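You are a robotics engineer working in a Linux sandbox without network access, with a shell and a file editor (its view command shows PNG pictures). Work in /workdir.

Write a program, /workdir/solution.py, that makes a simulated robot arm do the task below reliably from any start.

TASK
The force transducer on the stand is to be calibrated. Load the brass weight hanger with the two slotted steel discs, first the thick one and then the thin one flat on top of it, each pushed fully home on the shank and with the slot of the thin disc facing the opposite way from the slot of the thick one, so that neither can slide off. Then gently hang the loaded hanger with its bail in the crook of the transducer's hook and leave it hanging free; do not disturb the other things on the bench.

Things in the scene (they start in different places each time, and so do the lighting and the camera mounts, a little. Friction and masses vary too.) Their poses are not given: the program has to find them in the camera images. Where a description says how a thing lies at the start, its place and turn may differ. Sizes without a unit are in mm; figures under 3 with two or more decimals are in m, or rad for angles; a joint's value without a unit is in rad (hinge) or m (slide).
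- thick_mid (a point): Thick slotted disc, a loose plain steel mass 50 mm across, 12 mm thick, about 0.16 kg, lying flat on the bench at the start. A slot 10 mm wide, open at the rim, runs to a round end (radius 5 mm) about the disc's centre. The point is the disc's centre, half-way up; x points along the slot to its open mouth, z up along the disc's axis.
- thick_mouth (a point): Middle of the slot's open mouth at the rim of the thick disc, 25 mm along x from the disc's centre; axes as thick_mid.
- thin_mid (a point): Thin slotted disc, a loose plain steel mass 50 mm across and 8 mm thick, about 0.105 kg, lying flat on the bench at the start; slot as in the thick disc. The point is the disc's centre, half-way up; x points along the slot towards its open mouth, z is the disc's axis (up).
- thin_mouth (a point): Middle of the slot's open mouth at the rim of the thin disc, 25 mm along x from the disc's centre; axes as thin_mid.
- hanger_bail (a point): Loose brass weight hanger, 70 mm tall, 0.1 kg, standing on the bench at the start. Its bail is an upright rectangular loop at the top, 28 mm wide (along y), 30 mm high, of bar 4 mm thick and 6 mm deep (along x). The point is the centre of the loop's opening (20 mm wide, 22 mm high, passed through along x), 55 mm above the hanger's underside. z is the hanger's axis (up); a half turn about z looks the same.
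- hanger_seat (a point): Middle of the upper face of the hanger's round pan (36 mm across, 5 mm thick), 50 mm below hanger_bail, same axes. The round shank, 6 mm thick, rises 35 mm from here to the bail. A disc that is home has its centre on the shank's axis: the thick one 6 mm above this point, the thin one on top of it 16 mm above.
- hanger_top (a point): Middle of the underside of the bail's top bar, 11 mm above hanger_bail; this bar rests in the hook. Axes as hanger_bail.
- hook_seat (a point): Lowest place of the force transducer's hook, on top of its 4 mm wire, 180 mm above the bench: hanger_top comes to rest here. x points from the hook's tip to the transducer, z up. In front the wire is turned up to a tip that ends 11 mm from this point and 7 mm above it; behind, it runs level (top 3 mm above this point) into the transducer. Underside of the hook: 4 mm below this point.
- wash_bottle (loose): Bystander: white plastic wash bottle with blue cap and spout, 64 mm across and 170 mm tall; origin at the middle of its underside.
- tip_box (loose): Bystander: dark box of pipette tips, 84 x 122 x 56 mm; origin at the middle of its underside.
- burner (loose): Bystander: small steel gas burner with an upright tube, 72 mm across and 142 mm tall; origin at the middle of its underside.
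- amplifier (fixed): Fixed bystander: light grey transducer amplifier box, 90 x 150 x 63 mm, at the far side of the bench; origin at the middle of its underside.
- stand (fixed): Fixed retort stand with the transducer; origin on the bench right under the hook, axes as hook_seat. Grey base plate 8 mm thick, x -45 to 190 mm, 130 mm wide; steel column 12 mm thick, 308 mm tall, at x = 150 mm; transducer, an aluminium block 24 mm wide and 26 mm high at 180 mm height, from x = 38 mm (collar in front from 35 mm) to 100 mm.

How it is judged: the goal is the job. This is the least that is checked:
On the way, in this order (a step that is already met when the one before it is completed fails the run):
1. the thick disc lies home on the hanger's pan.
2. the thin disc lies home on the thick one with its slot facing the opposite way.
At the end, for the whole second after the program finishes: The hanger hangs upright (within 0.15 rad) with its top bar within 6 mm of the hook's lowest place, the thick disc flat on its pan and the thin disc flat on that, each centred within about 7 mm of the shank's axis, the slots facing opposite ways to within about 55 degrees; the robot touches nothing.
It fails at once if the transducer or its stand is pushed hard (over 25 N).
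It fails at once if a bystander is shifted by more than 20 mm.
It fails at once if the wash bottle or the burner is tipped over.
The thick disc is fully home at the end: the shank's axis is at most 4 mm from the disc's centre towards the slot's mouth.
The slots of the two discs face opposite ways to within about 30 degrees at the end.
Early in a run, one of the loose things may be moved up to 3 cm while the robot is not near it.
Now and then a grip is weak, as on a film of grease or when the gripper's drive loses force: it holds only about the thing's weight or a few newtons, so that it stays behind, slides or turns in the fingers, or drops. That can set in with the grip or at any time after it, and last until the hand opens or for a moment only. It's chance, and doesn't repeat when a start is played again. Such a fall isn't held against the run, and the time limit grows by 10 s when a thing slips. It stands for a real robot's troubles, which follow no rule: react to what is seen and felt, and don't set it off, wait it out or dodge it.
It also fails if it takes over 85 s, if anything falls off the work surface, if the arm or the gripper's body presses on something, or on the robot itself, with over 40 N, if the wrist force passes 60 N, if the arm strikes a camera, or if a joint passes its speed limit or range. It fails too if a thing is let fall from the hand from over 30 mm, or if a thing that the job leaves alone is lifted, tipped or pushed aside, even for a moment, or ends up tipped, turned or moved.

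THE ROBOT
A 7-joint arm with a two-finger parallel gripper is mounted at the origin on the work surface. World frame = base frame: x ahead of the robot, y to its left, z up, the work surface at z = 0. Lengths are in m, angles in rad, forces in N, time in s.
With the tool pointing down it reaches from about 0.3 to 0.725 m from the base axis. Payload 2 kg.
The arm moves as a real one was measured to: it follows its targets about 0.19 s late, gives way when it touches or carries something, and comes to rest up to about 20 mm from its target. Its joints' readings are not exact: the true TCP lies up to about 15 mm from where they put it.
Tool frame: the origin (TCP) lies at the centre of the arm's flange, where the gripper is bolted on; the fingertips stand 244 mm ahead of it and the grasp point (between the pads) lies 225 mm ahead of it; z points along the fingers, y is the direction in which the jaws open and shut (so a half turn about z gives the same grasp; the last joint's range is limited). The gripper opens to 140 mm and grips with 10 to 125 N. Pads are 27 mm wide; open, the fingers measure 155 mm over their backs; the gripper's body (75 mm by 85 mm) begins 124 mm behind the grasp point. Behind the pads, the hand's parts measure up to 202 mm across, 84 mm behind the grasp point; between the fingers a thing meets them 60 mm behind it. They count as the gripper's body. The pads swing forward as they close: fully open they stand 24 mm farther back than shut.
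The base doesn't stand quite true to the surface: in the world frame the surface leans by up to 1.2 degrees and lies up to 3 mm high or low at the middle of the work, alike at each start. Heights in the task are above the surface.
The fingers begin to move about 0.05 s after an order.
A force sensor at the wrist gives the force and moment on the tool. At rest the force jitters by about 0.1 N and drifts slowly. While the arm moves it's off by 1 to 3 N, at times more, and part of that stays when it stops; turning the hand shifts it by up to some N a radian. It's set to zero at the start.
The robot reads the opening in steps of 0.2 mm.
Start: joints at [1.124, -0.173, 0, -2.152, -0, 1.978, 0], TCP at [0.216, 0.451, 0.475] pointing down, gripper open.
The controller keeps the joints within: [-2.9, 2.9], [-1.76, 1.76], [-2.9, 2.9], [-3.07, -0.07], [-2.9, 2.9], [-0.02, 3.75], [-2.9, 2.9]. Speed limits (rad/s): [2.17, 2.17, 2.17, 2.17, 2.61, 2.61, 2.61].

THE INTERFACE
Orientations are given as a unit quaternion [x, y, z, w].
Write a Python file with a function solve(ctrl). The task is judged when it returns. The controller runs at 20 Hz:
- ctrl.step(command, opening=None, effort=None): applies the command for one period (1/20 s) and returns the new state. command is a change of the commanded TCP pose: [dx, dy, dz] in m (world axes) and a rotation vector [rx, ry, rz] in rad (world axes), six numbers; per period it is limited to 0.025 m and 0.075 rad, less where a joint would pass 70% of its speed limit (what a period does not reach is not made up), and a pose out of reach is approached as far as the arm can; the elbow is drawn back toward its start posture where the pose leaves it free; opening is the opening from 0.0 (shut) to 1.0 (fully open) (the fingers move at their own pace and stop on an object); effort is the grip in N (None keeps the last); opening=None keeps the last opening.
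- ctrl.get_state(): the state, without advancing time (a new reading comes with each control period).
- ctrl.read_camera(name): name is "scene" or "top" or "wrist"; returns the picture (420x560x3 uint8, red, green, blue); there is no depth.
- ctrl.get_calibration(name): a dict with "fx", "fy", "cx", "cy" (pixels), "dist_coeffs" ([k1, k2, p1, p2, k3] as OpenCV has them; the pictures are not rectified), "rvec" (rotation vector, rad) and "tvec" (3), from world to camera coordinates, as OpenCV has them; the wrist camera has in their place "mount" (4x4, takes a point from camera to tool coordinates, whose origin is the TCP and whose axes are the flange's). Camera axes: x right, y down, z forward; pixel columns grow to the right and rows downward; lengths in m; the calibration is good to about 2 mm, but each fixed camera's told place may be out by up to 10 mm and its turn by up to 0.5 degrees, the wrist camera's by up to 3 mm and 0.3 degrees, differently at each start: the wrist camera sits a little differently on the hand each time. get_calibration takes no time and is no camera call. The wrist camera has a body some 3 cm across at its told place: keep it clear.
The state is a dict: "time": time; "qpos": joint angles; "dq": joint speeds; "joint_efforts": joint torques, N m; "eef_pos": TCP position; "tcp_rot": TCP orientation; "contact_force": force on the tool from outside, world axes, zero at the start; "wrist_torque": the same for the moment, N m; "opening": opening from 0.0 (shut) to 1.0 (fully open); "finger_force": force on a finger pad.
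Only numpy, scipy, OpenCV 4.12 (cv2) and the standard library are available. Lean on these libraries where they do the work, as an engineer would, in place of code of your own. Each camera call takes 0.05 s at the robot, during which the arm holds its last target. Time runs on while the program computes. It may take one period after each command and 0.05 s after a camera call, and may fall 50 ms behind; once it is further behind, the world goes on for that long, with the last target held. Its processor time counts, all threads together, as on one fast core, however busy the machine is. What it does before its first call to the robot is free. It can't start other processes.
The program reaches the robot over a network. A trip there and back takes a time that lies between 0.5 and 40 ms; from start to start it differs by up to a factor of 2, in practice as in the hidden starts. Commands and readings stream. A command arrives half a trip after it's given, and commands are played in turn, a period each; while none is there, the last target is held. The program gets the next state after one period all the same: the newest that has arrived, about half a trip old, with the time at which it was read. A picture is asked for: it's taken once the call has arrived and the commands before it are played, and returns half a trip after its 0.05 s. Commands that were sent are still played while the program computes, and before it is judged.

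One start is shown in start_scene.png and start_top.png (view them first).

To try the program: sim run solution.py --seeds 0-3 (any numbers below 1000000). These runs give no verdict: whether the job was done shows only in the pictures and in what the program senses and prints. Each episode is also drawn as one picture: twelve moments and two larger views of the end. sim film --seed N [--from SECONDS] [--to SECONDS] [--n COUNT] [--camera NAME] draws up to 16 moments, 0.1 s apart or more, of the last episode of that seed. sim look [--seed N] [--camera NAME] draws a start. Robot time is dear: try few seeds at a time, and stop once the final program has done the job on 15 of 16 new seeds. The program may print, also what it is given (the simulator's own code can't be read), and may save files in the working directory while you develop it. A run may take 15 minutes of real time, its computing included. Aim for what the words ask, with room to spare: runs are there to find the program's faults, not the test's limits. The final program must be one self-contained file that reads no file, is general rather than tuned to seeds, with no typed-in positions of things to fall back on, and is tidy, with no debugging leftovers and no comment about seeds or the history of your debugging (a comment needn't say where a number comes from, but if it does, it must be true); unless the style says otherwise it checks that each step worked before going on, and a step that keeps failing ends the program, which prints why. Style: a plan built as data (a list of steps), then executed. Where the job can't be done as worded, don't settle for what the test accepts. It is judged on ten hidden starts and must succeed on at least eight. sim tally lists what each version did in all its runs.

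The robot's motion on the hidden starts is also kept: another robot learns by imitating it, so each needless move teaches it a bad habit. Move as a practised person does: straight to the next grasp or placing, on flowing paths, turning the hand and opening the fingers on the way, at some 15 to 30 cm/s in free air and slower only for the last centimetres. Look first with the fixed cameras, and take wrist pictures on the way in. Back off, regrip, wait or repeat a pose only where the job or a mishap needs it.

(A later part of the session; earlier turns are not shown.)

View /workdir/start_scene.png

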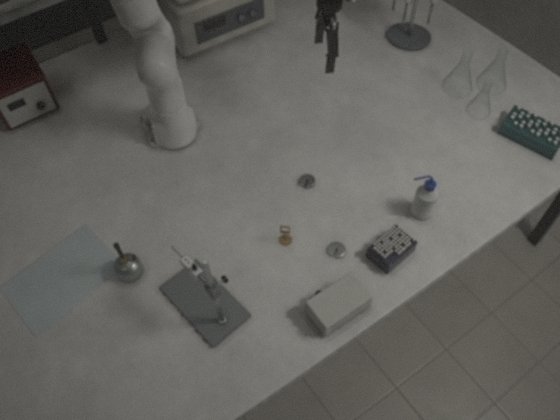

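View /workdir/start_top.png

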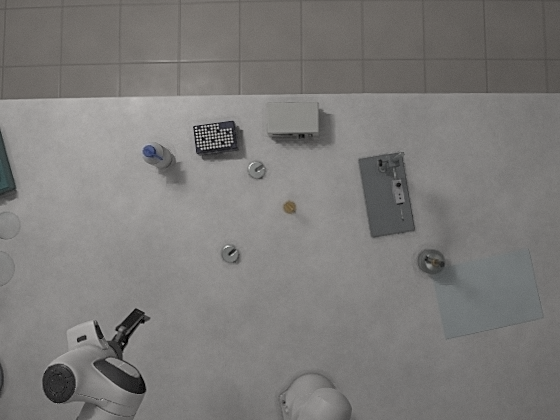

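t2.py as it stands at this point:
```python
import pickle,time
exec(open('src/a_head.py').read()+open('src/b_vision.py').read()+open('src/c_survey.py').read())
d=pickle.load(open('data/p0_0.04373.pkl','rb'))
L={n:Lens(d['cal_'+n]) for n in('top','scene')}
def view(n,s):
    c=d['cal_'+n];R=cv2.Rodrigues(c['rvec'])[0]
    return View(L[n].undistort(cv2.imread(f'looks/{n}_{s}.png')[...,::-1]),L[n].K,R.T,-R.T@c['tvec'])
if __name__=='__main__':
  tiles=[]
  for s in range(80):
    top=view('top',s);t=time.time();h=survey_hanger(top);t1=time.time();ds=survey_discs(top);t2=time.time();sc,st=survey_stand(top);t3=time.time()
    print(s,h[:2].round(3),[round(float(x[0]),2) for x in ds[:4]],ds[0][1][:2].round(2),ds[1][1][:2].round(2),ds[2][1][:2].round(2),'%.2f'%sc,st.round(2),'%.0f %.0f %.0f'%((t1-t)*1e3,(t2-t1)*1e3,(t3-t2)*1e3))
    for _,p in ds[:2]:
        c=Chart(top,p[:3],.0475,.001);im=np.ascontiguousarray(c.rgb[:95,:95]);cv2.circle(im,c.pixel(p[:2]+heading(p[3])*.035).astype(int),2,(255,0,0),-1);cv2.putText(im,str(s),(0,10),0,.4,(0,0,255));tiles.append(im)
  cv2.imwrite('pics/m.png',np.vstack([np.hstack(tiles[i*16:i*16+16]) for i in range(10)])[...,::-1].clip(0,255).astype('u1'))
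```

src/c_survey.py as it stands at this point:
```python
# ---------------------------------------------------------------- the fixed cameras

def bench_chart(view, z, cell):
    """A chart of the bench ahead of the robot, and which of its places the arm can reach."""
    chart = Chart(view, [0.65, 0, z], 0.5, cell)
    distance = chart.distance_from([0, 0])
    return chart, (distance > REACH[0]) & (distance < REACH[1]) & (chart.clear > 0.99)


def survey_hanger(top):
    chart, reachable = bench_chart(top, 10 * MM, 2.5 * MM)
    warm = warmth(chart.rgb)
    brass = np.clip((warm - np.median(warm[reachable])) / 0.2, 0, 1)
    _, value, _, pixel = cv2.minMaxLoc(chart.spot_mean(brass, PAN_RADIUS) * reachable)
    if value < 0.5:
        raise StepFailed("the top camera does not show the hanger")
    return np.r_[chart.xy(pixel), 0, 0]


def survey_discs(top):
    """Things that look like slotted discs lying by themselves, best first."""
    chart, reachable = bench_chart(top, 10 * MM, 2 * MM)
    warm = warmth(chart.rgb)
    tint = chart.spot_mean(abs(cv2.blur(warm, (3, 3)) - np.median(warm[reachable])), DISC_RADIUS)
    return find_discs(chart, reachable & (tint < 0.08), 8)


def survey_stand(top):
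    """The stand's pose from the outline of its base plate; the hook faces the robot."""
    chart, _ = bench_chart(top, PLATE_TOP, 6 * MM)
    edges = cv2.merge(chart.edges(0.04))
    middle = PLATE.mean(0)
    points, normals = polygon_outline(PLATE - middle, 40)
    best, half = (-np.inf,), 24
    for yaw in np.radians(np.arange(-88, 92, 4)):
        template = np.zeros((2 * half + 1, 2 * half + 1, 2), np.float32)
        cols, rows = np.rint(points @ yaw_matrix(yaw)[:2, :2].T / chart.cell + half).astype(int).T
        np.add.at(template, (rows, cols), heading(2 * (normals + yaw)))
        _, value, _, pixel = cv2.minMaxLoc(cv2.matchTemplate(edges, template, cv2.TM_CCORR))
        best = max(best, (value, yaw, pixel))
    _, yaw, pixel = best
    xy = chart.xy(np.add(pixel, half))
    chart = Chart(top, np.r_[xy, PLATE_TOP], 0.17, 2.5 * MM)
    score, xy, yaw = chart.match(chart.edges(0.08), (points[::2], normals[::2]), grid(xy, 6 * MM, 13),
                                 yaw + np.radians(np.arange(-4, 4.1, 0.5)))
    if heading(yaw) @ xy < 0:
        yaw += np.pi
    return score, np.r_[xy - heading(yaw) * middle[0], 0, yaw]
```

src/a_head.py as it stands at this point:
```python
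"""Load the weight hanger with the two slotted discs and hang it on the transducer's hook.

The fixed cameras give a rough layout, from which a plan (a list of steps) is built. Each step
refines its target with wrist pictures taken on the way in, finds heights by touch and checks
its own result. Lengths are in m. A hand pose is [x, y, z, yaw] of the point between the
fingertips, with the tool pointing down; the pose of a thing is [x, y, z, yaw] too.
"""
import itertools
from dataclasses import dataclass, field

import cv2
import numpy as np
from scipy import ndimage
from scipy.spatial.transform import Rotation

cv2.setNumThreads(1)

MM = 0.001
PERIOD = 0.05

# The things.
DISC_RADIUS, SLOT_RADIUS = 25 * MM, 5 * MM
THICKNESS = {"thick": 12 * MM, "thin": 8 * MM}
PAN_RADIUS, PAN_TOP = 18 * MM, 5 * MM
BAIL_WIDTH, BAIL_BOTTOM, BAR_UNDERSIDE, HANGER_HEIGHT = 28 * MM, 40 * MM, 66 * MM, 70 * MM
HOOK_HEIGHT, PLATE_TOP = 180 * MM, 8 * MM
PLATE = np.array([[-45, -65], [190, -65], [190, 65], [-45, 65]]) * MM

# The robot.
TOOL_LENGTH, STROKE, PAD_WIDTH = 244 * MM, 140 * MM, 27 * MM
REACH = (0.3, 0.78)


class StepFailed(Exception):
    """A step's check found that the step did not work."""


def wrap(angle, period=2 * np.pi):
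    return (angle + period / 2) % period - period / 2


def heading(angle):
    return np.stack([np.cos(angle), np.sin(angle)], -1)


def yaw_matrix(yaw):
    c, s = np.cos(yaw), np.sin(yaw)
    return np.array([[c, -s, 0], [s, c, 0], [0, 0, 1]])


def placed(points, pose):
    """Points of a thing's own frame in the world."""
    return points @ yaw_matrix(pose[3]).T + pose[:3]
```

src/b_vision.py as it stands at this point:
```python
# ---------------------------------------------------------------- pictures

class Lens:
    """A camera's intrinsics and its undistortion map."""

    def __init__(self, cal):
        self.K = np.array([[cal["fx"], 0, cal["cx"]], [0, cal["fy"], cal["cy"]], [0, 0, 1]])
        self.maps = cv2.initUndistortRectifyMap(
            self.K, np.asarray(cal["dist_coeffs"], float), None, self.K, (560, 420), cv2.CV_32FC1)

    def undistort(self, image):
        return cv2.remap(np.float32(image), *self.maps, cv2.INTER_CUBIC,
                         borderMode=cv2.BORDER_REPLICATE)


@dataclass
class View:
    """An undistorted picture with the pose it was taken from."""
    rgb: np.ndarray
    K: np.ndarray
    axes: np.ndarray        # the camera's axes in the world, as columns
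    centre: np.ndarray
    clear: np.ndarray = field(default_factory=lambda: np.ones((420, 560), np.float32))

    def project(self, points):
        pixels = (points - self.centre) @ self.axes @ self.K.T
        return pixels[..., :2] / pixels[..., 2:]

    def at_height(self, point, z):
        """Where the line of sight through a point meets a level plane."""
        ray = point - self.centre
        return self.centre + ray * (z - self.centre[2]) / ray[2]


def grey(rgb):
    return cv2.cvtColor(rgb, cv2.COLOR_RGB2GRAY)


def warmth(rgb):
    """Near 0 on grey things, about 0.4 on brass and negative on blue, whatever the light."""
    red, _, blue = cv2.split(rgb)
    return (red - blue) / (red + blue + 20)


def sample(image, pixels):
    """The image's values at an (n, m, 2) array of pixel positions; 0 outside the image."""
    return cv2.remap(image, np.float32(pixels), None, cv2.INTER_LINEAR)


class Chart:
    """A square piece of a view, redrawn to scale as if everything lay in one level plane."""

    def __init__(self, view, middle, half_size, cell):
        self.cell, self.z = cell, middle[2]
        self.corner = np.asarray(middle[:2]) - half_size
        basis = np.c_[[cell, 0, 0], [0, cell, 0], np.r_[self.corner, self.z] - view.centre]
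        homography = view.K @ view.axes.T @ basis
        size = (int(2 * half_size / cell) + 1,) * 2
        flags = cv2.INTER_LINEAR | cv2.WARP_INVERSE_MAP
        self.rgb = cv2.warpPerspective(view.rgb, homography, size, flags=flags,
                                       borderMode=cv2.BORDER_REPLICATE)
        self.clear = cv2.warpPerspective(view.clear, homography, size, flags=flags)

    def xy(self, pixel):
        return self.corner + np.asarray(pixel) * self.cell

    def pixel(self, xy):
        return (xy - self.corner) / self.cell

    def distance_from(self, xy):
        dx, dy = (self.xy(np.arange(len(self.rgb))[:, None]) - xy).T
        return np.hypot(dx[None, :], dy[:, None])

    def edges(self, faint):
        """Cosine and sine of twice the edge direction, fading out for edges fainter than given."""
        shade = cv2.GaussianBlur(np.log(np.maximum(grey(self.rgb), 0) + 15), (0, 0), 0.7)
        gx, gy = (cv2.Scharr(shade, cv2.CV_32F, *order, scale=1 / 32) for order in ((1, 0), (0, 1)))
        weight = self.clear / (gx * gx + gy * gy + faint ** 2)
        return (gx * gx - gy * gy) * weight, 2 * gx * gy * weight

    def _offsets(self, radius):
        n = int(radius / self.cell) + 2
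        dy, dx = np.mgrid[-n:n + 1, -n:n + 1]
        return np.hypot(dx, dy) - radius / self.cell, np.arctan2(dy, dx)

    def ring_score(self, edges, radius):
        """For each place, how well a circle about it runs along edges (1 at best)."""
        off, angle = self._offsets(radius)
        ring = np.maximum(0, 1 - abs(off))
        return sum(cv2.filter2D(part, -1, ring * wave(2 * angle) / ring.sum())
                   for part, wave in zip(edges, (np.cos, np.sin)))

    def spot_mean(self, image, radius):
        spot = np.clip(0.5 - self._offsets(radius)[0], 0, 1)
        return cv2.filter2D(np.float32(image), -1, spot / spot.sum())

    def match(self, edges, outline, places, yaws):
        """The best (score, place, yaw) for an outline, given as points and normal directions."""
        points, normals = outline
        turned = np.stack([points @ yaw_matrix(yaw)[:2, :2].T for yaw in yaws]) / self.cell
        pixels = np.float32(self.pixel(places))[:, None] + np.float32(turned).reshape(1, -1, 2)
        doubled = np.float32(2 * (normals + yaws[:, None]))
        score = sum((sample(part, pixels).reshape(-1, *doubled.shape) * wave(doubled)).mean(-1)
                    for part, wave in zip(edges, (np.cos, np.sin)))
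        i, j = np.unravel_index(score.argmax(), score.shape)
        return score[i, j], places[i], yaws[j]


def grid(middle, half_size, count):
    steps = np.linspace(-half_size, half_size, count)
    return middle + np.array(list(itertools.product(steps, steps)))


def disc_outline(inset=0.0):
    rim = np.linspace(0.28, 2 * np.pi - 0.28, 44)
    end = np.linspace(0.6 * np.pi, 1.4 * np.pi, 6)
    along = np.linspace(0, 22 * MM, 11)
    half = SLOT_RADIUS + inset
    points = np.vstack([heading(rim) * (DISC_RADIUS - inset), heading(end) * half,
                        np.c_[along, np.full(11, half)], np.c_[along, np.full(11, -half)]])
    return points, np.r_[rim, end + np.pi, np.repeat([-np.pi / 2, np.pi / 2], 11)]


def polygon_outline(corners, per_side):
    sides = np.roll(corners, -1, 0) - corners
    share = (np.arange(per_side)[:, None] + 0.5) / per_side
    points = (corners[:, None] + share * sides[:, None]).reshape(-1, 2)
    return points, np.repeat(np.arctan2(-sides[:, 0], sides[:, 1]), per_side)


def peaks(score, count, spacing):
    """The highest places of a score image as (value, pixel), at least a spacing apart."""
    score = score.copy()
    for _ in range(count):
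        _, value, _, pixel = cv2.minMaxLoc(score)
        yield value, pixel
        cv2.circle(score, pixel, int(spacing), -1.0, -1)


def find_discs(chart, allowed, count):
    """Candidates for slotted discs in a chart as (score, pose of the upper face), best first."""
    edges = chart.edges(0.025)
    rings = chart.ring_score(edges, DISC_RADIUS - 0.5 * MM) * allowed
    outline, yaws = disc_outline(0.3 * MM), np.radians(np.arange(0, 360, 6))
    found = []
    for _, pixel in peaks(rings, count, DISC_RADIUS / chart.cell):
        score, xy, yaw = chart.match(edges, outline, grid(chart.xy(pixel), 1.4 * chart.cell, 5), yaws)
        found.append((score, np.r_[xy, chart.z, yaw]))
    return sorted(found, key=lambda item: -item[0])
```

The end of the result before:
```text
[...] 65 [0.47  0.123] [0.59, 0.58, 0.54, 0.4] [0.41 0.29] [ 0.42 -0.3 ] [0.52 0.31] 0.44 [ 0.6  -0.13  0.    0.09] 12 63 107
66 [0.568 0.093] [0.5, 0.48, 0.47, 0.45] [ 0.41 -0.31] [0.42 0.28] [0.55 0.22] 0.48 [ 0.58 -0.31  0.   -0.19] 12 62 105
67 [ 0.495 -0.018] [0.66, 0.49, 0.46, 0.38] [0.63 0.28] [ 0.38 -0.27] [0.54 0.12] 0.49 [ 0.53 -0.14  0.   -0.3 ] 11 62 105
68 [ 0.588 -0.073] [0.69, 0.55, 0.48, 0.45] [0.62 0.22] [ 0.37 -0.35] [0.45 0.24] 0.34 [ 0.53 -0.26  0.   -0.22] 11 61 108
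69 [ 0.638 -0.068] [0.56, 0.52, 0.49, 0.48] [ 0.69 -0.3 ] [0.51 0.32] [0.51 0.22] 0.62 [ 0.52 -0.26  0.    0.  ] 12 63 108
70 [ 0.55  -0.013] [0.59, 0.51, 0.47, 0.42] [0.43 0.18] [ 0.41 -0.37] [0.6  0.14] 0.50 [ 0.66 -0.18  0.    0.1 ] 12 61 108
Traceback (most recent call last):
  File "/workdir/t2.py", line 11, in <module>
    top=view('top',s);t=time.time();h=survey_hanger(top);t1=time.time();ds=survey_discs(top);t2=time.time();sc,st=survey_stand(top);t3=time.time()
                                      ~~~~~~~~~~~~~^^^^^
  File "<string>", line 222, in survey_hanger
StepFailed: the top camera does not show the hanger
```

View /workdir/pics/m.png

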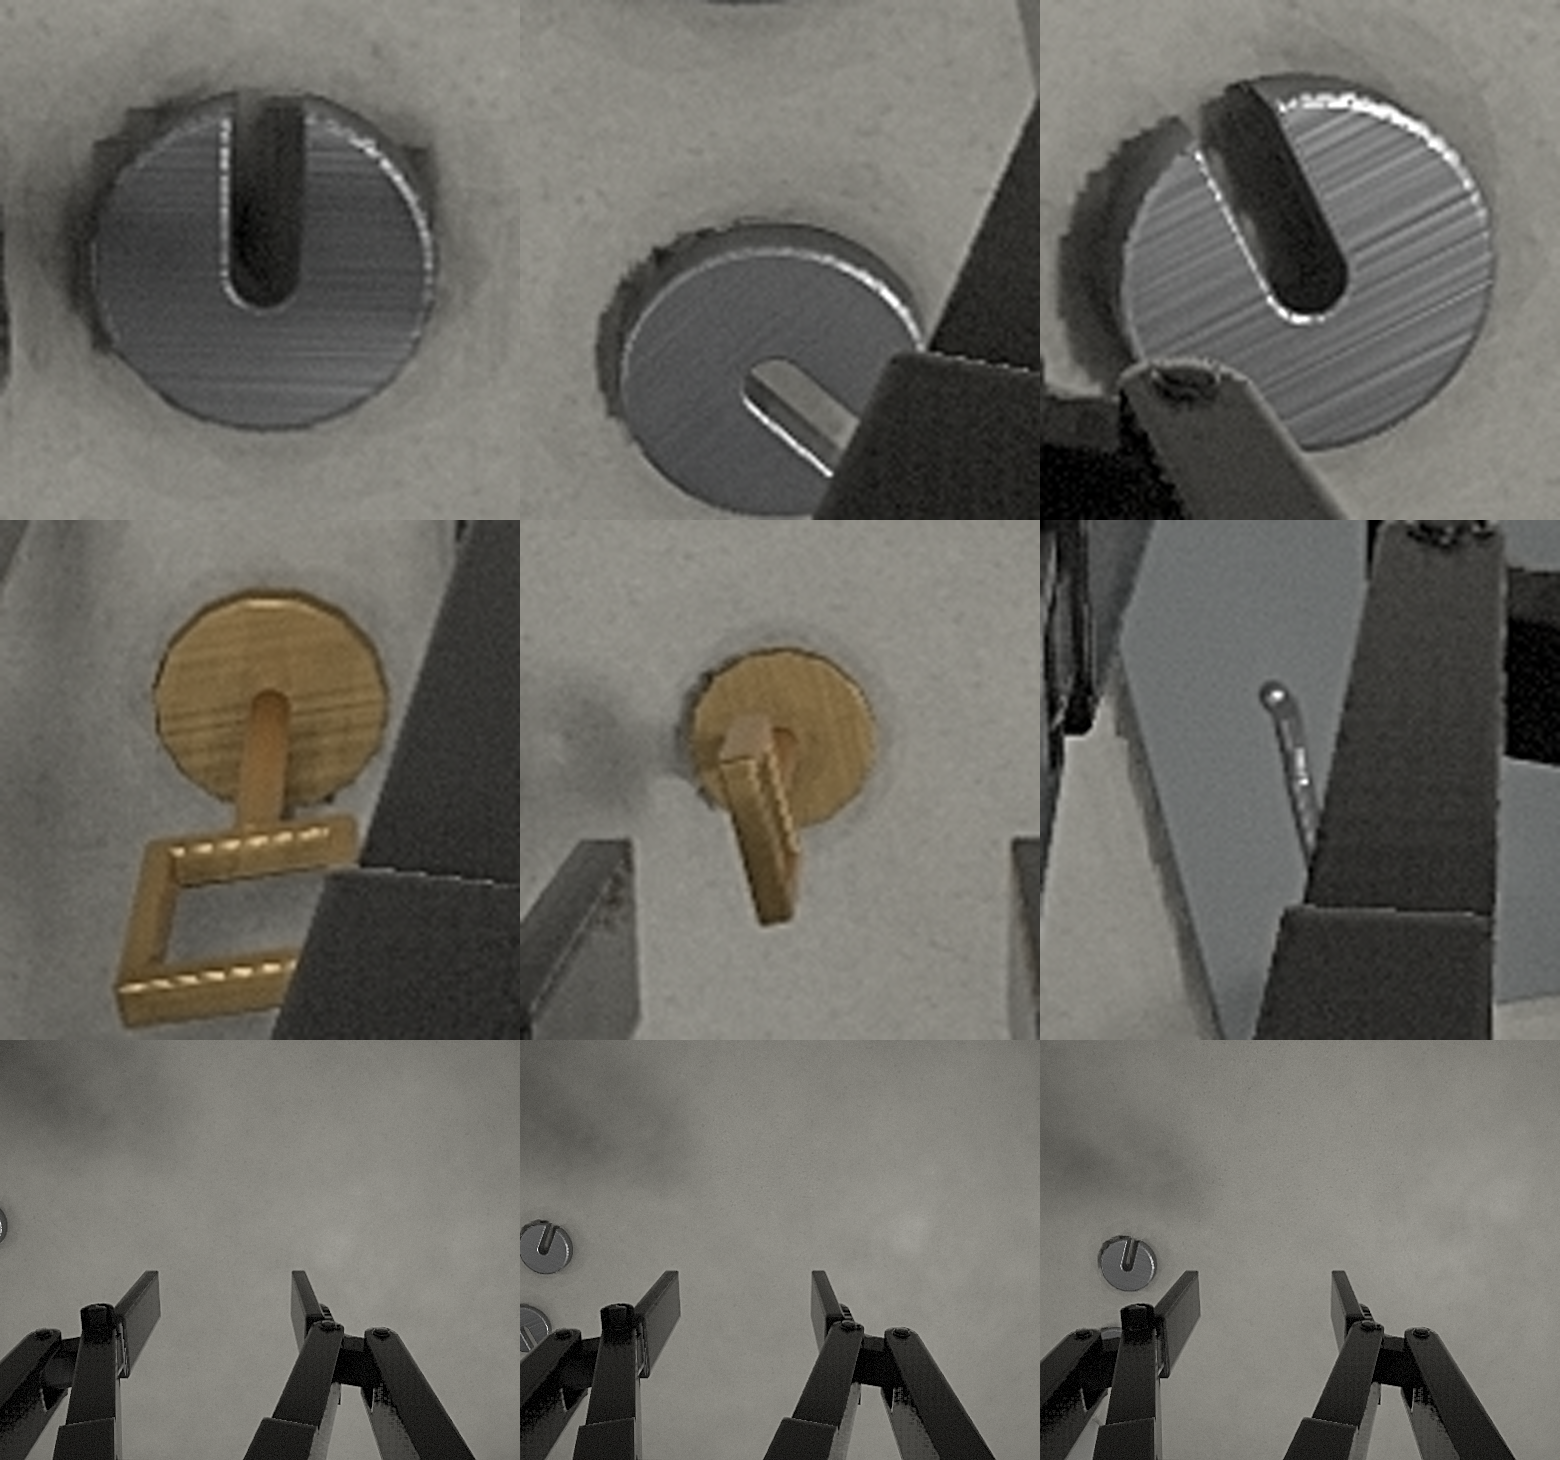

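```bash
cd /workdir; python3 -c "
import cv2,numpy as np
rows=[np.hstack([cv2.resize(cv2.imread(f'looks/top_{s}.png')[80:310,100:500],None,fx=2,fy=2),cv2.resize(cv2.imread(f'looks/scene_{s}.png')[140:370,60:460],None,fx=2,fy=2)]) for s in (15,71,33,36)]
cv2.imwrite('pics/m.png',np.vstack(rows))
"
```

View /workdir/pics/m.png

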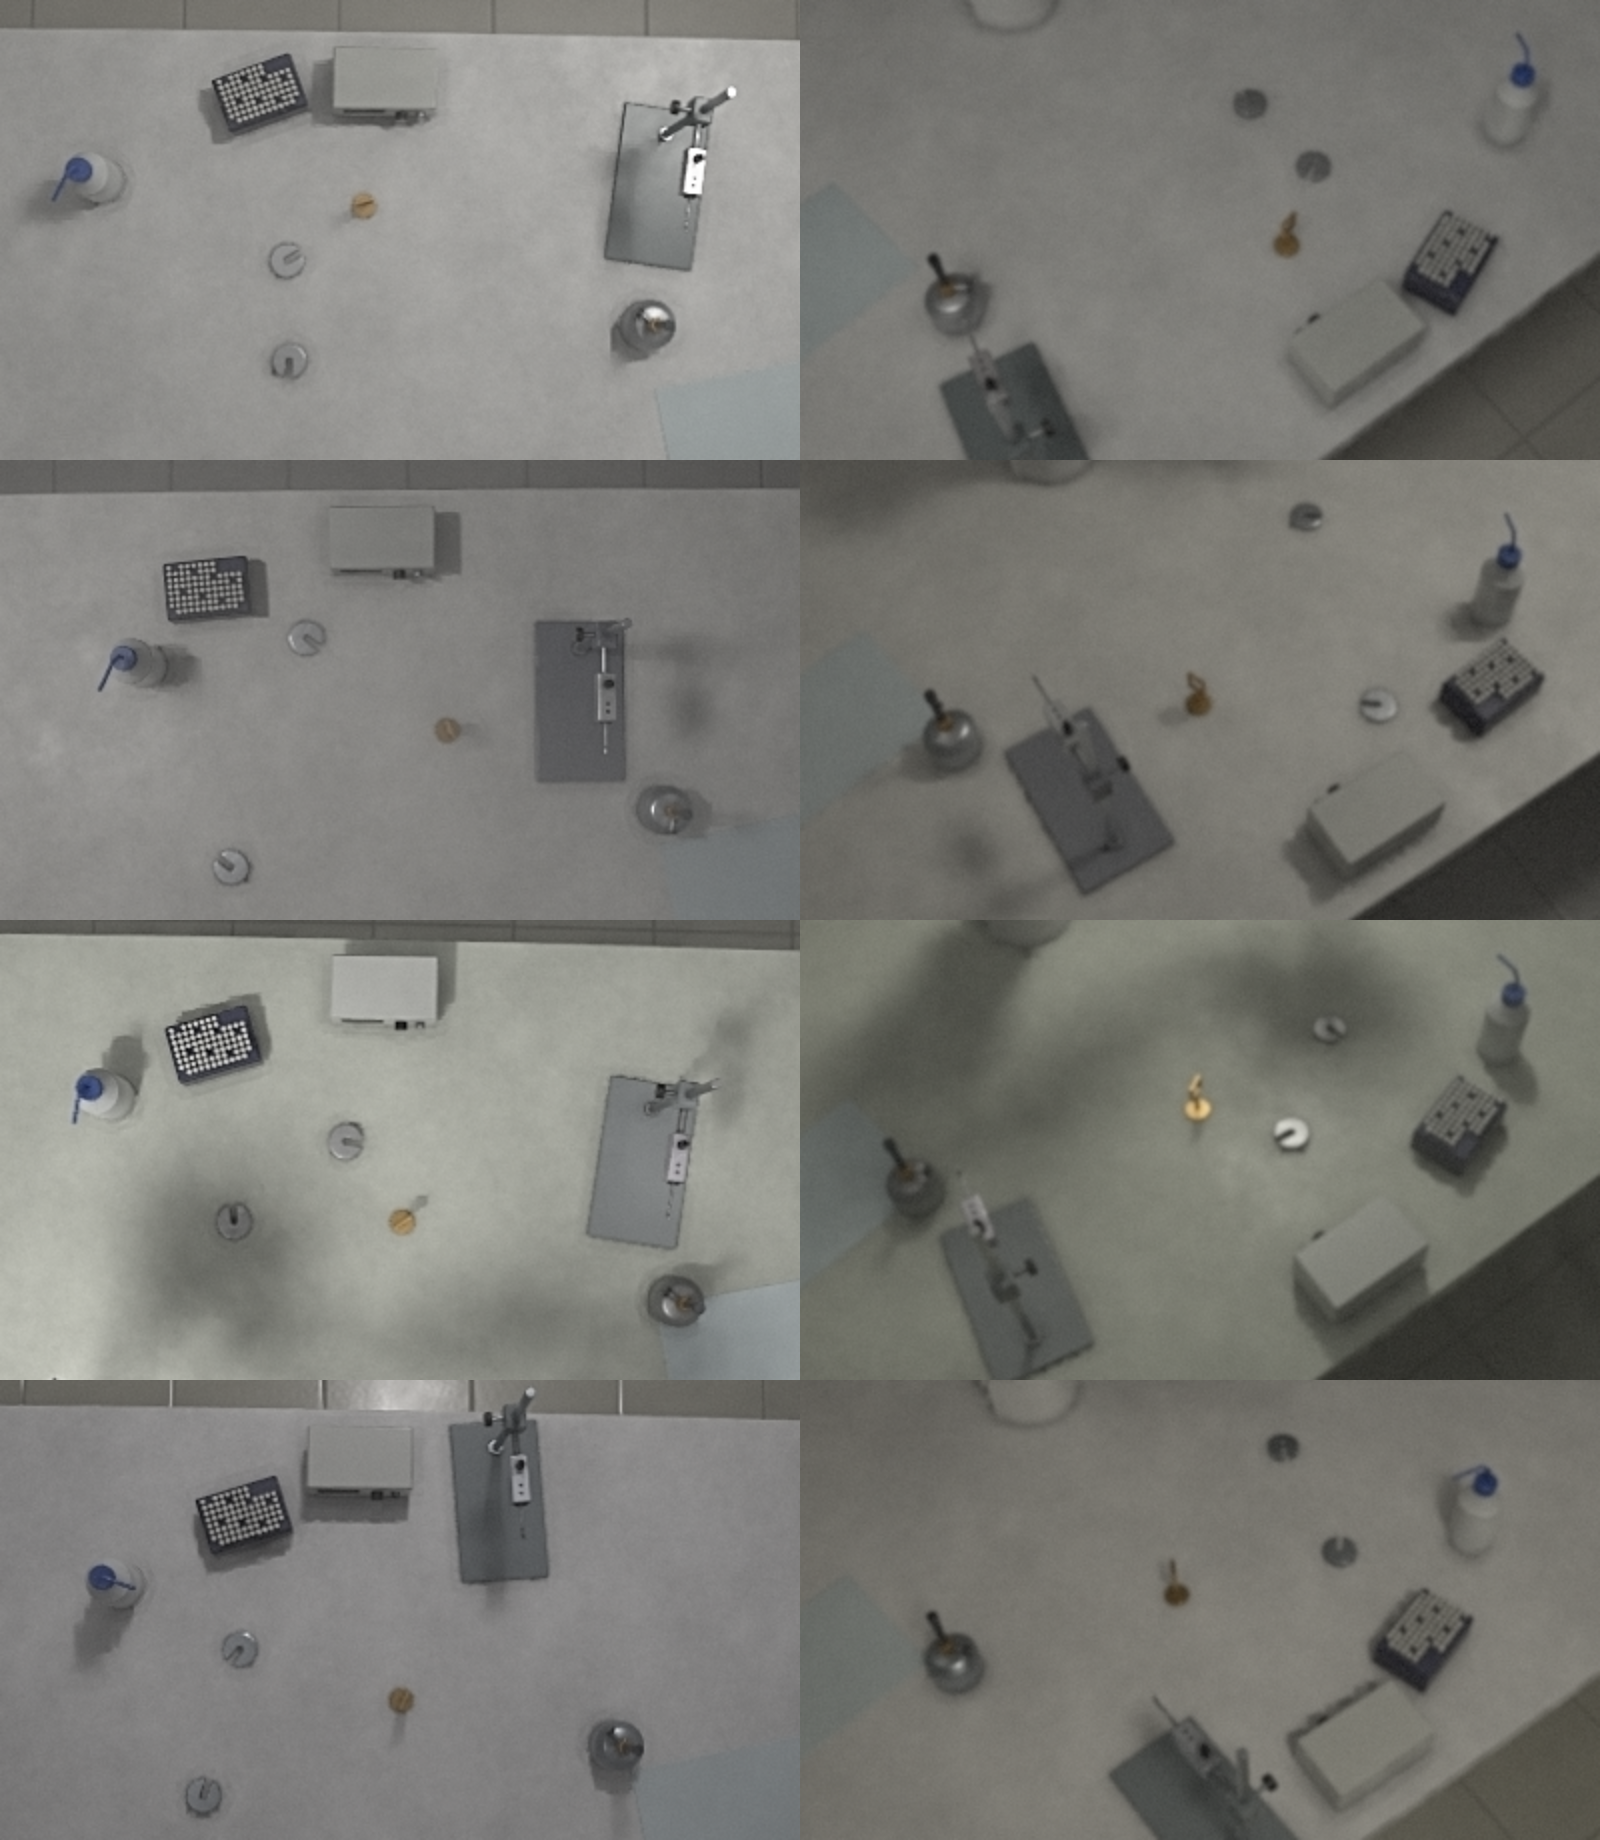

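```bash
cd /workdir; cat > src/c_survey.py <<'E'
# ---------------------------------------------------------------- the fixed cameras

def bench_chart(view, z, cell):
    """A chart of the bench ahead of the robot, and which of its places the arm can reach."""
    chart = Chart(view, [0.65, 0, z], 0.5, cell)
    distance = chart.distance_from([0, 0])
    return chart, (distance > REACH[0]) & (distance < REACH[1]) & (chart.clear > 0.99)


def survey_hanger(top):
    chart, reachable = bench_chart(top, 10 * MM, 3 * MM)
    warm = warmth(chart.rgb)
    brass = np.clip((warm - np.median(warm[reachable])) / 0.15, 0, 1)
    _, value, _, pixel = cv2.minMaxLoc(chart.spot_mean(brass, PAN_RADIUS) * reachable)
    if value < 0.2:
        raise StepFailed("the top camera does not show the hanger")
    return np.r_[chart.xy(pixel), 0, 0]


def survey_discs(top):
    """Things that look like slotted discs lying by themselves, as (score, pose), best first."""
    chart, reachable = bench_chart(top, 10 * MM, 2 * MM)
    warm = warmth(chart.rgb)
    tint = chart.spot_mean(abs(cv2.blur(warm, (3, 3)) - np.median(warm[reachable])), DISC_RADIUS)
    return find_discs(chart, reachable & (tint < 0.08), 6, clutter_weight=0.7)


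def survey_stand(top):
    """The stand's pose from the outlines of its base plate and of the transducer."""
    chart, _ = bench_chart(top, PLATE_TOP, 6 * MM)
    edges = cv2.merge(chart.edges(0.04))
    middle = PLATE.mean(0)
    points, normals = polygon_outline(PLATE - middle, 40)
    rough, half = [], 24
    for yaw in np.radians(np.arange(0, 180, 5)):
        template = np.zeros((2 * half + 1, 2 * half + 1, 2), np.float32)
        cols, rows = np.rint(points @ yaw_matrix(yaw)[:2, :2].T / chart.cell + half).astype(int).T
        np.add.at(template, (rows, cols), heading(2 * (normals + yaw)))
        _, value, _, pixel = cv2.minMaxLoc(cv2.matchTemplate(edges, template, cv2.TM_CCORR))
        rough.append((value, yaw, pixel))
    found = []
    for _, yaw, pixel in sorted(rough)[-4:]:
        xy = chart.xy(np.add(pixel, half))
        low = Chart(top, np.r_[xy, PLATE_TOP], 0.16, 2.5 * MM)
        plate, xy, yaw = low.match(low.edges(0.06), (points[1::3], normals[1::3]), grid(xy, 6 * MM, 9),
                                   yaw + np.radians(np.arange(-4, 4.1, 0.8)))
        high = Chart(top, np.r_[xy, BLOCK_TOP], 0.07, 2.5 * MM)
        for turn in (yaw, wrap(yaw + np.pi)):
            origin = xy - heading(turn) * middle[0]
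            block = high.match(high.edges(0.06), polygon_outline(BLOCK, 10), grid(origin, 3 * MM, 5),
                               np.array([turn]))[0]
            found.append((plate + block, np.r_[origin, 0, turn]))
    return max(found, key=lambda item: item[0])


E
python3 - <<'E'
import re
p='/workdir/src/a_head.py';s=open(p).read()
s=s.replace("HOOK_HEIGHT, PLATE_TOP = 180 * MM, 8 * MM","HOOK_HEIGHT, PLATE_TOP, BLOCK_TOP = 180 * MM, 8 * MM, 193 * MM")
s=s.replace("[-45, 65]]) * MM\n","[-45, 65]]) * MM\nBLOCK = np.array([[38, -12], [100, -12], [100, 12], [38, 12]]) * MM\n")
open(p,'w').write(s)
p='/workdir/src/b_vision.py';s=open(p).read()
s=s.replace("def find_discs(chart, allowed, count):","def find_discs(chart, allowed, count, clutter_weight=0.0):")
s=s.replace("""    rings = chart.ring_score(edges, DISC_RADIUS - 0.5 * MM) * allowed
""","""    clutter = clutter_weight * chart.ring_mean(np.hypot(*edges), DISC_RADIUS + 11 * MM)
    rings = (chart.ring_score(edges, DISC_RADIUS - 0.5 * MM) - clutter) * allowed
""")
s=s.replace("found.append((score, np.r_[xy, chart.z, yaw]))","found.append((score - clutter[pixel[::-1]], np.r_[xy, chart.z, yaw]))")
a=s.index("    def ring_score");b=s.index("    def spot_mean")
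s=s[:a]+'''    def ring_mean(self, image, radius, wave=np.ones_like):
        off, angle = self._offsets(radius)
        ring = np.maximum(0, 1 - abs(off))
        return cv2.filter2D(image, -1, ring * wave(2 * angle) / ring.sum())

    def ring_score(self, edges, radius):
        """For each place, how well a circle about it runs along edges (1 at best)."""
        return self.ring_mean(edges[0], radius, np.cos) + self.ring_mean(edges[1], radius, np.sin)

'''+s[b:]
open(p,'w').write(s)
E
cat > t3.py <<'E'
from t2 import *
tiles=[];out=[]
for s in range(80):
    top=view('top',s);sce=view('scene',s);h=survey_hanger(top);ds=survey_discs(top);t2=time.time();sc,st=survey_stand(top);t3=time.time()
    sh=survey_hanger(sce)-h;o=[];ss=[]
    for _,p in ds[:2]:
        c=Chart(top,p[:3],.0475,.001);im=np.ascontiguousarray(c.rgb[:95,:95]);cv2.circle(im,c.pixel(p[:2]+heading(p[3])*.035).astype(int),2,(255,0,0),-1);im=im.clip(0,255).astype('u1');cv2.putText(im,str(s),(0,10),0,.4,(0,0,255))
        c=Chart(sce,(p+sh)[:3],.07,.002);r=find_discs(c,c.distance_from((p+sh)[:2])<.03,1)[0];q=r[1];ss.append(round(float(r[0]),2))
        c=Chart(sce,q[:3],.0475,.001);tiles.append(np.vstack([im,(c.rgb[:95,:95]*140/np.median(c.rgb)).clip(0,255)]));o.append((p,q))
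    out.append((h,st,o))
    print(s,[round(float(x[0]),2) for x in ds[:4]],ds[2][1][:2].round(2),ss,'%.2f'%sc,st.round(2),'%.0f'%((t3-t2)*1e3))
pickle.dump(out,open('data/survey.pkl','wb'))
cv2.imwrite('pics/m.png',np.vstack([np.hstack(tiles[i*16:i*16+16]) for i in range(10)])[...,::-1].clip(0,255).astype('u1'))
E
python3 t3.py
```

View /workdir/pics/m.png

```text
0 [0.59, 0.57, 0.1, 0.09] [ 0.57 -0.16] [0.83, 0.86] 1.04 [ 0.74 -0.19  0.   -3.04] 83
1 [0.42, 0.38, 0.16, 0.1] [ 0.41 -0.31] [0.66, 0.69] 1.32 [ 0.8  -0.14  0.    3.13] 82
2 [0.57, 0.32, 0.13, 0.1] [0.26 0.49] [0.49, 0.43] 0.92 [ 0.67 -0.19  0.    0.26] 80
3 [0.32, 0.3, 0.2, 0.13] [ 0.63 -0.14] [0.5, 0.57] 0.94 [ 0.56 -0.13  0.    0.01] 82
4 [0.62, 0.41, 0.22, 0.12] [ 0.43 -0.31] [0.62, 0.4] 1.13 [ 0.7  -0.17  0.   -3.03] 83
5 [0.47, 0.4, 0.08, 0.07] [ 0.64 -0.11] [0.74, 0.84] 1.20 [ 0.79 -0.17  0.    3.01] 81
6 [0.38, 0.33, 0.21, 0.1] [ 0.45 -0.1 ] [0.56, 0.56] 1.13 [ 0.53 -0.22  0.   -0.3 ] 81
7 [0.42, 0.42, 0.18, 0.13] [ 0.45 -0.36] [0.5, 0.57] 1.25 [ 0.68 -0.09  0.   -2.81] 81
8 [0.52, 0.47, 0.24, 0.16] [ 0.37 -0.3 ] [0.62, 0.45] 1.27 [ 0.49 -0.18  0.   -0.24] 80
9 [0.57, 0.53, 0.12, 0.08] [ 0.42 -0.33] [0.85, 0.76] 1.08 [ 0.8  -0.14  0.    3.04] 80
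10 [0.51, 0.42, 0.11, 0.11] [ 0.62 -0.25] [0.78, 0.88] 1.25 [ 0.65 -0.22  0.   -0.35] 80
11 [0.45, 0.28, 0.12, 0.12] [ 0.38 -0.4 ] [0.42, 0.39] 1.02 [ 0.55 -0.34  0.   -0.17] 81
12 [0.44, 0.3, 0.28, 0.09] [ 0.46 -0.33] [0.47, 0.4] 1.05 [ 0.74 -0.13  0.   -3.14] 80
13 [0.71, 0.69, 0.25, 0.14] [ 0.64 -0.04] [0.57, 0.54] 1.02 [ 0.67 -0.19  0.    0.07] 82
14 [0.49, 0.35, 0.21, 0.09] [ 0.37 -0.36] [0.57, 0.66] 1.41 [ 0.68 -0.17  0.   -0.03] 82
15 [0.48, 0.41, 0.2, 0.18] [0.65 0.06] [0.61, 0.49] 0.41 [ 0.96 -0.32  0.    1.54] 83
16 [0.45, 0.43, 0.11, 0.09] [ 0.66 -0.03] [0.48, 0.63] 1.21 [ 0.64 -0.05  0.   -2.94] 81
17 [0.47, 0.47, 0.21, 0.1] [ 0.58 -0.11] [0.79, 0.52] 0.95 [ 0.69 -0.18  0.   -0.07] 82
18 [0.47, 0.36, 0.1, 0.1] [ 0.38 -0.37] [0.53, 0.47] 1.42 [ 0.58 -0.2   0.    0.09] 80
19 [0.55, 0.3, 0.21, 0.21] [ 0.67 -0.3 ] [0.63, 0.67] 1.26 [ 0.59 -0.25  0.   -0.06] 81
20 [0.46, 0.29, 0.28, 0.11] [0.68 0.12] [0.52, 0.5] 1.03 [ 0.53 -0.2   0.    0.04] 80
21 [0.48, 0.35, 0.19, 0.1] [0.76 0.11] [0.61, 0.67] 1.01 [ 0.63 -0.19  0.   -0.07] 81
22 [0.42, 0.33, 0.21, 0.08] [0.77 0.07] [0.43, 0.51] 0.91 [ 0.68 -0.2   0.   -3.09] 83
23 [0.46, 0.37, 0.1, 0.09] [ 0.57 -0.15] [0.58, 0.53] 1.37 [ 0.59 -0.11  0.    0.1 ] 81
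24 [0.59, 0.57, 0.09, 0.07] [ 0.52 -0.17] [0.57, 0.53] 1.11 [ 0.52 -0.22  0.   -0.46] 81
25 [0.44, 0.33, 0.29, 0.14] [ 0.45 -0.34] [0.57, 0.53] 1.18 [ 0.81 -0.32  0.    2.98] 81
26 [0.46, 0.34, 0.19, 0.12] [0.45 0.09] [0.66, 0.6] 1.16 [ 0.6  -0.27  0.   -0.2 ] 81
27 [0.45, 0.42, 0.1, 0.06] [ 0.42 -0.36] [0.54, 0.54] 1.15 [ 0.61 -0.32  0.   -0.09] 85
28 [0.55, 0.45, 0.29, 0.12] [0.47 0.35] [0.47, 0.46] 1.28 [ 0.72 -0.27  0.    2.97] 83
29 [0.57, 0.45, 0.13, 0.1] [ 0.58 -0.2 ] [0.52, 0.58] 1.04 [ 0.75 -0.22  0.   -3.  ] 83
30 [0.51, 0.46, 0.25, 0.12] [ 0.42 -0.32] [0.51, 0.48] 1.15 [ 0.72 -0.21  0.    3.1 ] 82
31 [0.37, 0.34, 0.16, 0.08] [ 0.43 -0.35] [0.47, 0.46] 0.84 [ 0.65 -0.25  0.    2.85] 81
32 [0.54, 0.53, 0.16, 0.12] [ 0.51 -0.35] [0.56, 0.47] 1.21 [ 0.57 -0.11  0.    0.02] 81
33 [0.47, 0.46, 0.1, 0.07] [ 0.49 -0.38] [0.71, 0.85] 0.87 [ 0.53 -0.34  0.   -0.16] 81
34 [0.46, 0.45, 0.22, 0.19] [ 0.42 -0.34] [0.55, 0.67] 1.27 [ 0.73 -0.27  0.    3.04] 81
35 [0.44, 0.42, 0.28, 0.11] [0.45 0.09] [0.45, 0.42] 0.85 [ 0.65 -0.29  0.    2.78] 83
36 [0.32, 0.31, 0.22, 0.22] [0.77 0.01] [0.68, 0.68] 1.26 [ 0.7  -0.15  0.    0.07] 81
37 [0.52, 0.32, 0.1, 0.06] [ 0.52 -0.2 ] [0.52, 0.85] 0.97 [ 0.68 -0.13  0.   -2.99] 83
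38 [0.44, 0.39, 0.21, 0.19] [ 0.41 -0.38] [0.56, 0.7] 1.04 [ 0.69 -0.29  0.    2.92] 82
39 [0.42, 0.35, 0.2, 0.2] [ 0.56 -0.3 ] [0.49, 0.52] 1.43 [ 0.5  -0.24  0.   -0.22] 87
40 [0.51, 0.42, 0.11, 0.1] [ 0.41 -0.31] [0.77, 0.45] 1.21 [ 0.74 -0.28  0.    2.91] 87
41 [0.53, 0.47, 0.16, 0.15] [ 0.44 -0.32] [0.42, 0.64] 1.25 [ 0.7  -0.06  0.   -2.92] 82
42 [0.43, 0.41, 0.27, 0.19] [0.4  0.24] [0.57, 0.5] 1.16 [ 0.82 -0.2   0.   -3.04] 88
43 [0.48, 0.26, 0.21, 0.1] [ 0.67 -0.21] [0.89, 0.81] 1.22 [ 0.5  -0.2   0.   -0.04] 86
44 [0.61, 0.56, 0.16, 0.12] [ 0.44 -0.25] [0.55, 0.56] 1.05 [ 0.62 -0.22  0.    0.19] 85
45 [0.43, 0.33, 0.18, 0.09] [ 0.41 -0.36] [0.76, 0.61] 1.20 [ 0.83 -0.15  0.   -2.99] 82
46 [0.53, 0.4, 0.15, 0.12] [ 0.58 -0.34] [0.54, 0.56] 1.26 [ 0.53 -0.26  0.   -0.41] 85
47 [0.66, 0.46, 0.2, 0.12] [ 0.64 -0.12] [0.39, 0.53] 1.14 [ 0.57 -0.12  0.    0.16] 82
48 [0.52, 0.3, 0.07, 0.07] [ 0.54 -0.31] [0.57, 0.47] 0.92 [ 0.56 -0.35  0.    0.03] 86
49 [0.42, 0.29, 0.2, 0.12] [ 0.52 -0.  ] [0.51, 0.44] 0.83 [ 0.81 -0.14  0.    2.91] 83
50 [0.46, 0.45, 0.25, 0.14] [0.41 0.3 ] [0.46, 0.42] 0.96 [ 0.66 -0.26  0.    0.16] 86
51 [0.36, 0.24, 0.09, 0.08] [ 0.56 -0.19] [0.86, 0.65] 1.13 [ 0.58 -0.24  0.   -0.12] 83
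52 [0.44, 0.41, 0.2, 0.13] [ 0.34 -0.29] [0.53, 0.49] 1.20 [ 0.49 -0.2   0.    0.01] 84
53 [0.51, 0.44, 0.12, 0.1] [ 0.68 -0.14] [0.57, 0.62] 1.31 [ 0.71 -0.18  0.    0.31] 87
54 [0.44, 0.32, 0.18, 0.11] [0.55 0.11] [0.57, 0.58] 1.27 [ 0.57 -0.11  0.    0.34] 82
55 [0.44, 0.41, 0.11, 0.09] [ 0.67 -0.12] [0.84, 0.83] 1.25 [ 0.69 -0.16  0.    0.01] 83
56 [0.54, 0.42, 0.12, 0.1] [ 0.7  -0.16] [0.74, 0.85] 1.28 [ 0.62 -0.15  0.   -0.06] 87
57 [0.33, 0.26, 0.11, 0.11] [ 0.41 -0.4 ] [0.85, 0.84] 1.29 [ 0.67 -0.24  0.   -0.37] 84
58 [0.49, 0.47, 0.13, 0.09] [ 0.59 -0.23] [0.55, 0.51] 0.81 [ 0.76 -0.27  0.   -3.11] 87
59 [0.47, 0.33, 0.16, 0.09] [0.77 0.1 ] [0.68, 0.54] 1.00 [ 0.72 -0.27  0.    2.82] 82
60 [0.48, 0.46, 0.21, 0.21] [ 0.62 -0.32] [0.51, 0.53] 1.38 [ 0.55 -0.27  0.   -0.17] 86
61 [0.47, 0.46, 0.14, 0.12] [0.76 0.09] [0.45, 0.41] 1.02 [ 0.52 -0.19  0.   -0.26] 80
62 [0.48, 0.36, 0.21, 0.05] [ 0.68 -0.13] [0.41, 0.6] 1.30 [ 0.61 -0.12  0.    0.09] 83
63 [0.49, 0.3, 0.29, 0.17] [0.52 0.31] [0.57, 0.41] 1.02 [ 0.51 -0.28  0.   -0.22] 83
64 [0.49, 0.31, 0.14, 0.14] [ 0.69 -0.14] [0.85, 0.91] 1.12 [ 0.61 -0.13  0.   -0.03] 81
65 [0.42, 0.29, 0.27, 0.14] [ 0.42 -0.3 ] [0.42, 0.54] 0.98 [ 0.6  -0.13  0.    0.09] 87
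66 [0.42, 0.34, 0.22, 0.17] [ 0.41 -0.31] [0.63, 0.65] 1.17 [ 0.58 -0.31  0.   -0.2 ] 80
67 [0.59, 0.39, 0.15, 0.1] [ 0.37 -0.26] [0.87, 0.86] 1.16 [ 0.53 -0.14  0.   -0.29] 81
68 [0.57, 0.47, 0.21, 0.13] [0.22 0.47] [0.42, 0.58] 0.81 [ 0.53 -0.26  0.   -0.16] 86
69 [0.39, 0.31, 0.22, 0.18] [ 0.59 -0.3 ] [0.63, 0.59] 1.40 [ 0.52 -0.26  0.   -0.  ] 83
70 [0.42, 0.36, 0.2, 0.15] [ 0.56 -0.01] [0.53, 0.39] 1.33 [ 0.66 -0.18  0.    0.1 ] 85
71 [0.47, 0.42, 0.28, 0.22] [0.67 0.39] [0.49, 0.66] 1.06 [ 0.52 -0.26  0.   -0.  ] 82
72 [0.41, 0.35, 0.26, 0.11] [0.44 0.02] [0.5, 0.55] 1.05 [ 0.62 -0.32  0.   -0.03] 85
73 [0.46, 0.45, 0.18, 0.1] [0.26 0.47] [0.51, 0.48] 1.16 [ 0.81 -0.14  0.   -2.91] 84
74 [0.62, 0.51, 0.17, 0.14] [ 0.41 -0.29] [0.59, 0.53] 0.98 [ 0.79 -0.21  0.    2.92] 84
75 [0.5, 0.49, 0.28, 0.16] [ 0.42 -0.28] [0.66, 0.55] 1.21 [ 0.57 -0.21  0.   -0.02] 86
76 [0.39, 0.19, 0.18, 0.1] [ 0.37 -0.37] [0.44, 0.51] 1.39 [ 0.68 -0.13  0.   -0.14] 89
77 [0.81, 0.68, 0.18, 0.09] [ 0.41 -0.33] [0.71, 0.87] 0.95 [ 0.53 -0.26  0.    0.02] 85
78 [0.54, 0.41, 0.15, 0.11] [ 0.45 -0.29] [0.48, 0.62] 1.15 [ 0.63 -0.22  0.    0.28] 85
79 [0.41, 0.38, 0.25, 0.18] [ 0.42 -0.29] [0.59, 0.75] 1.13 [ 0.78 -0.16  0.   -2.97] 86
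```

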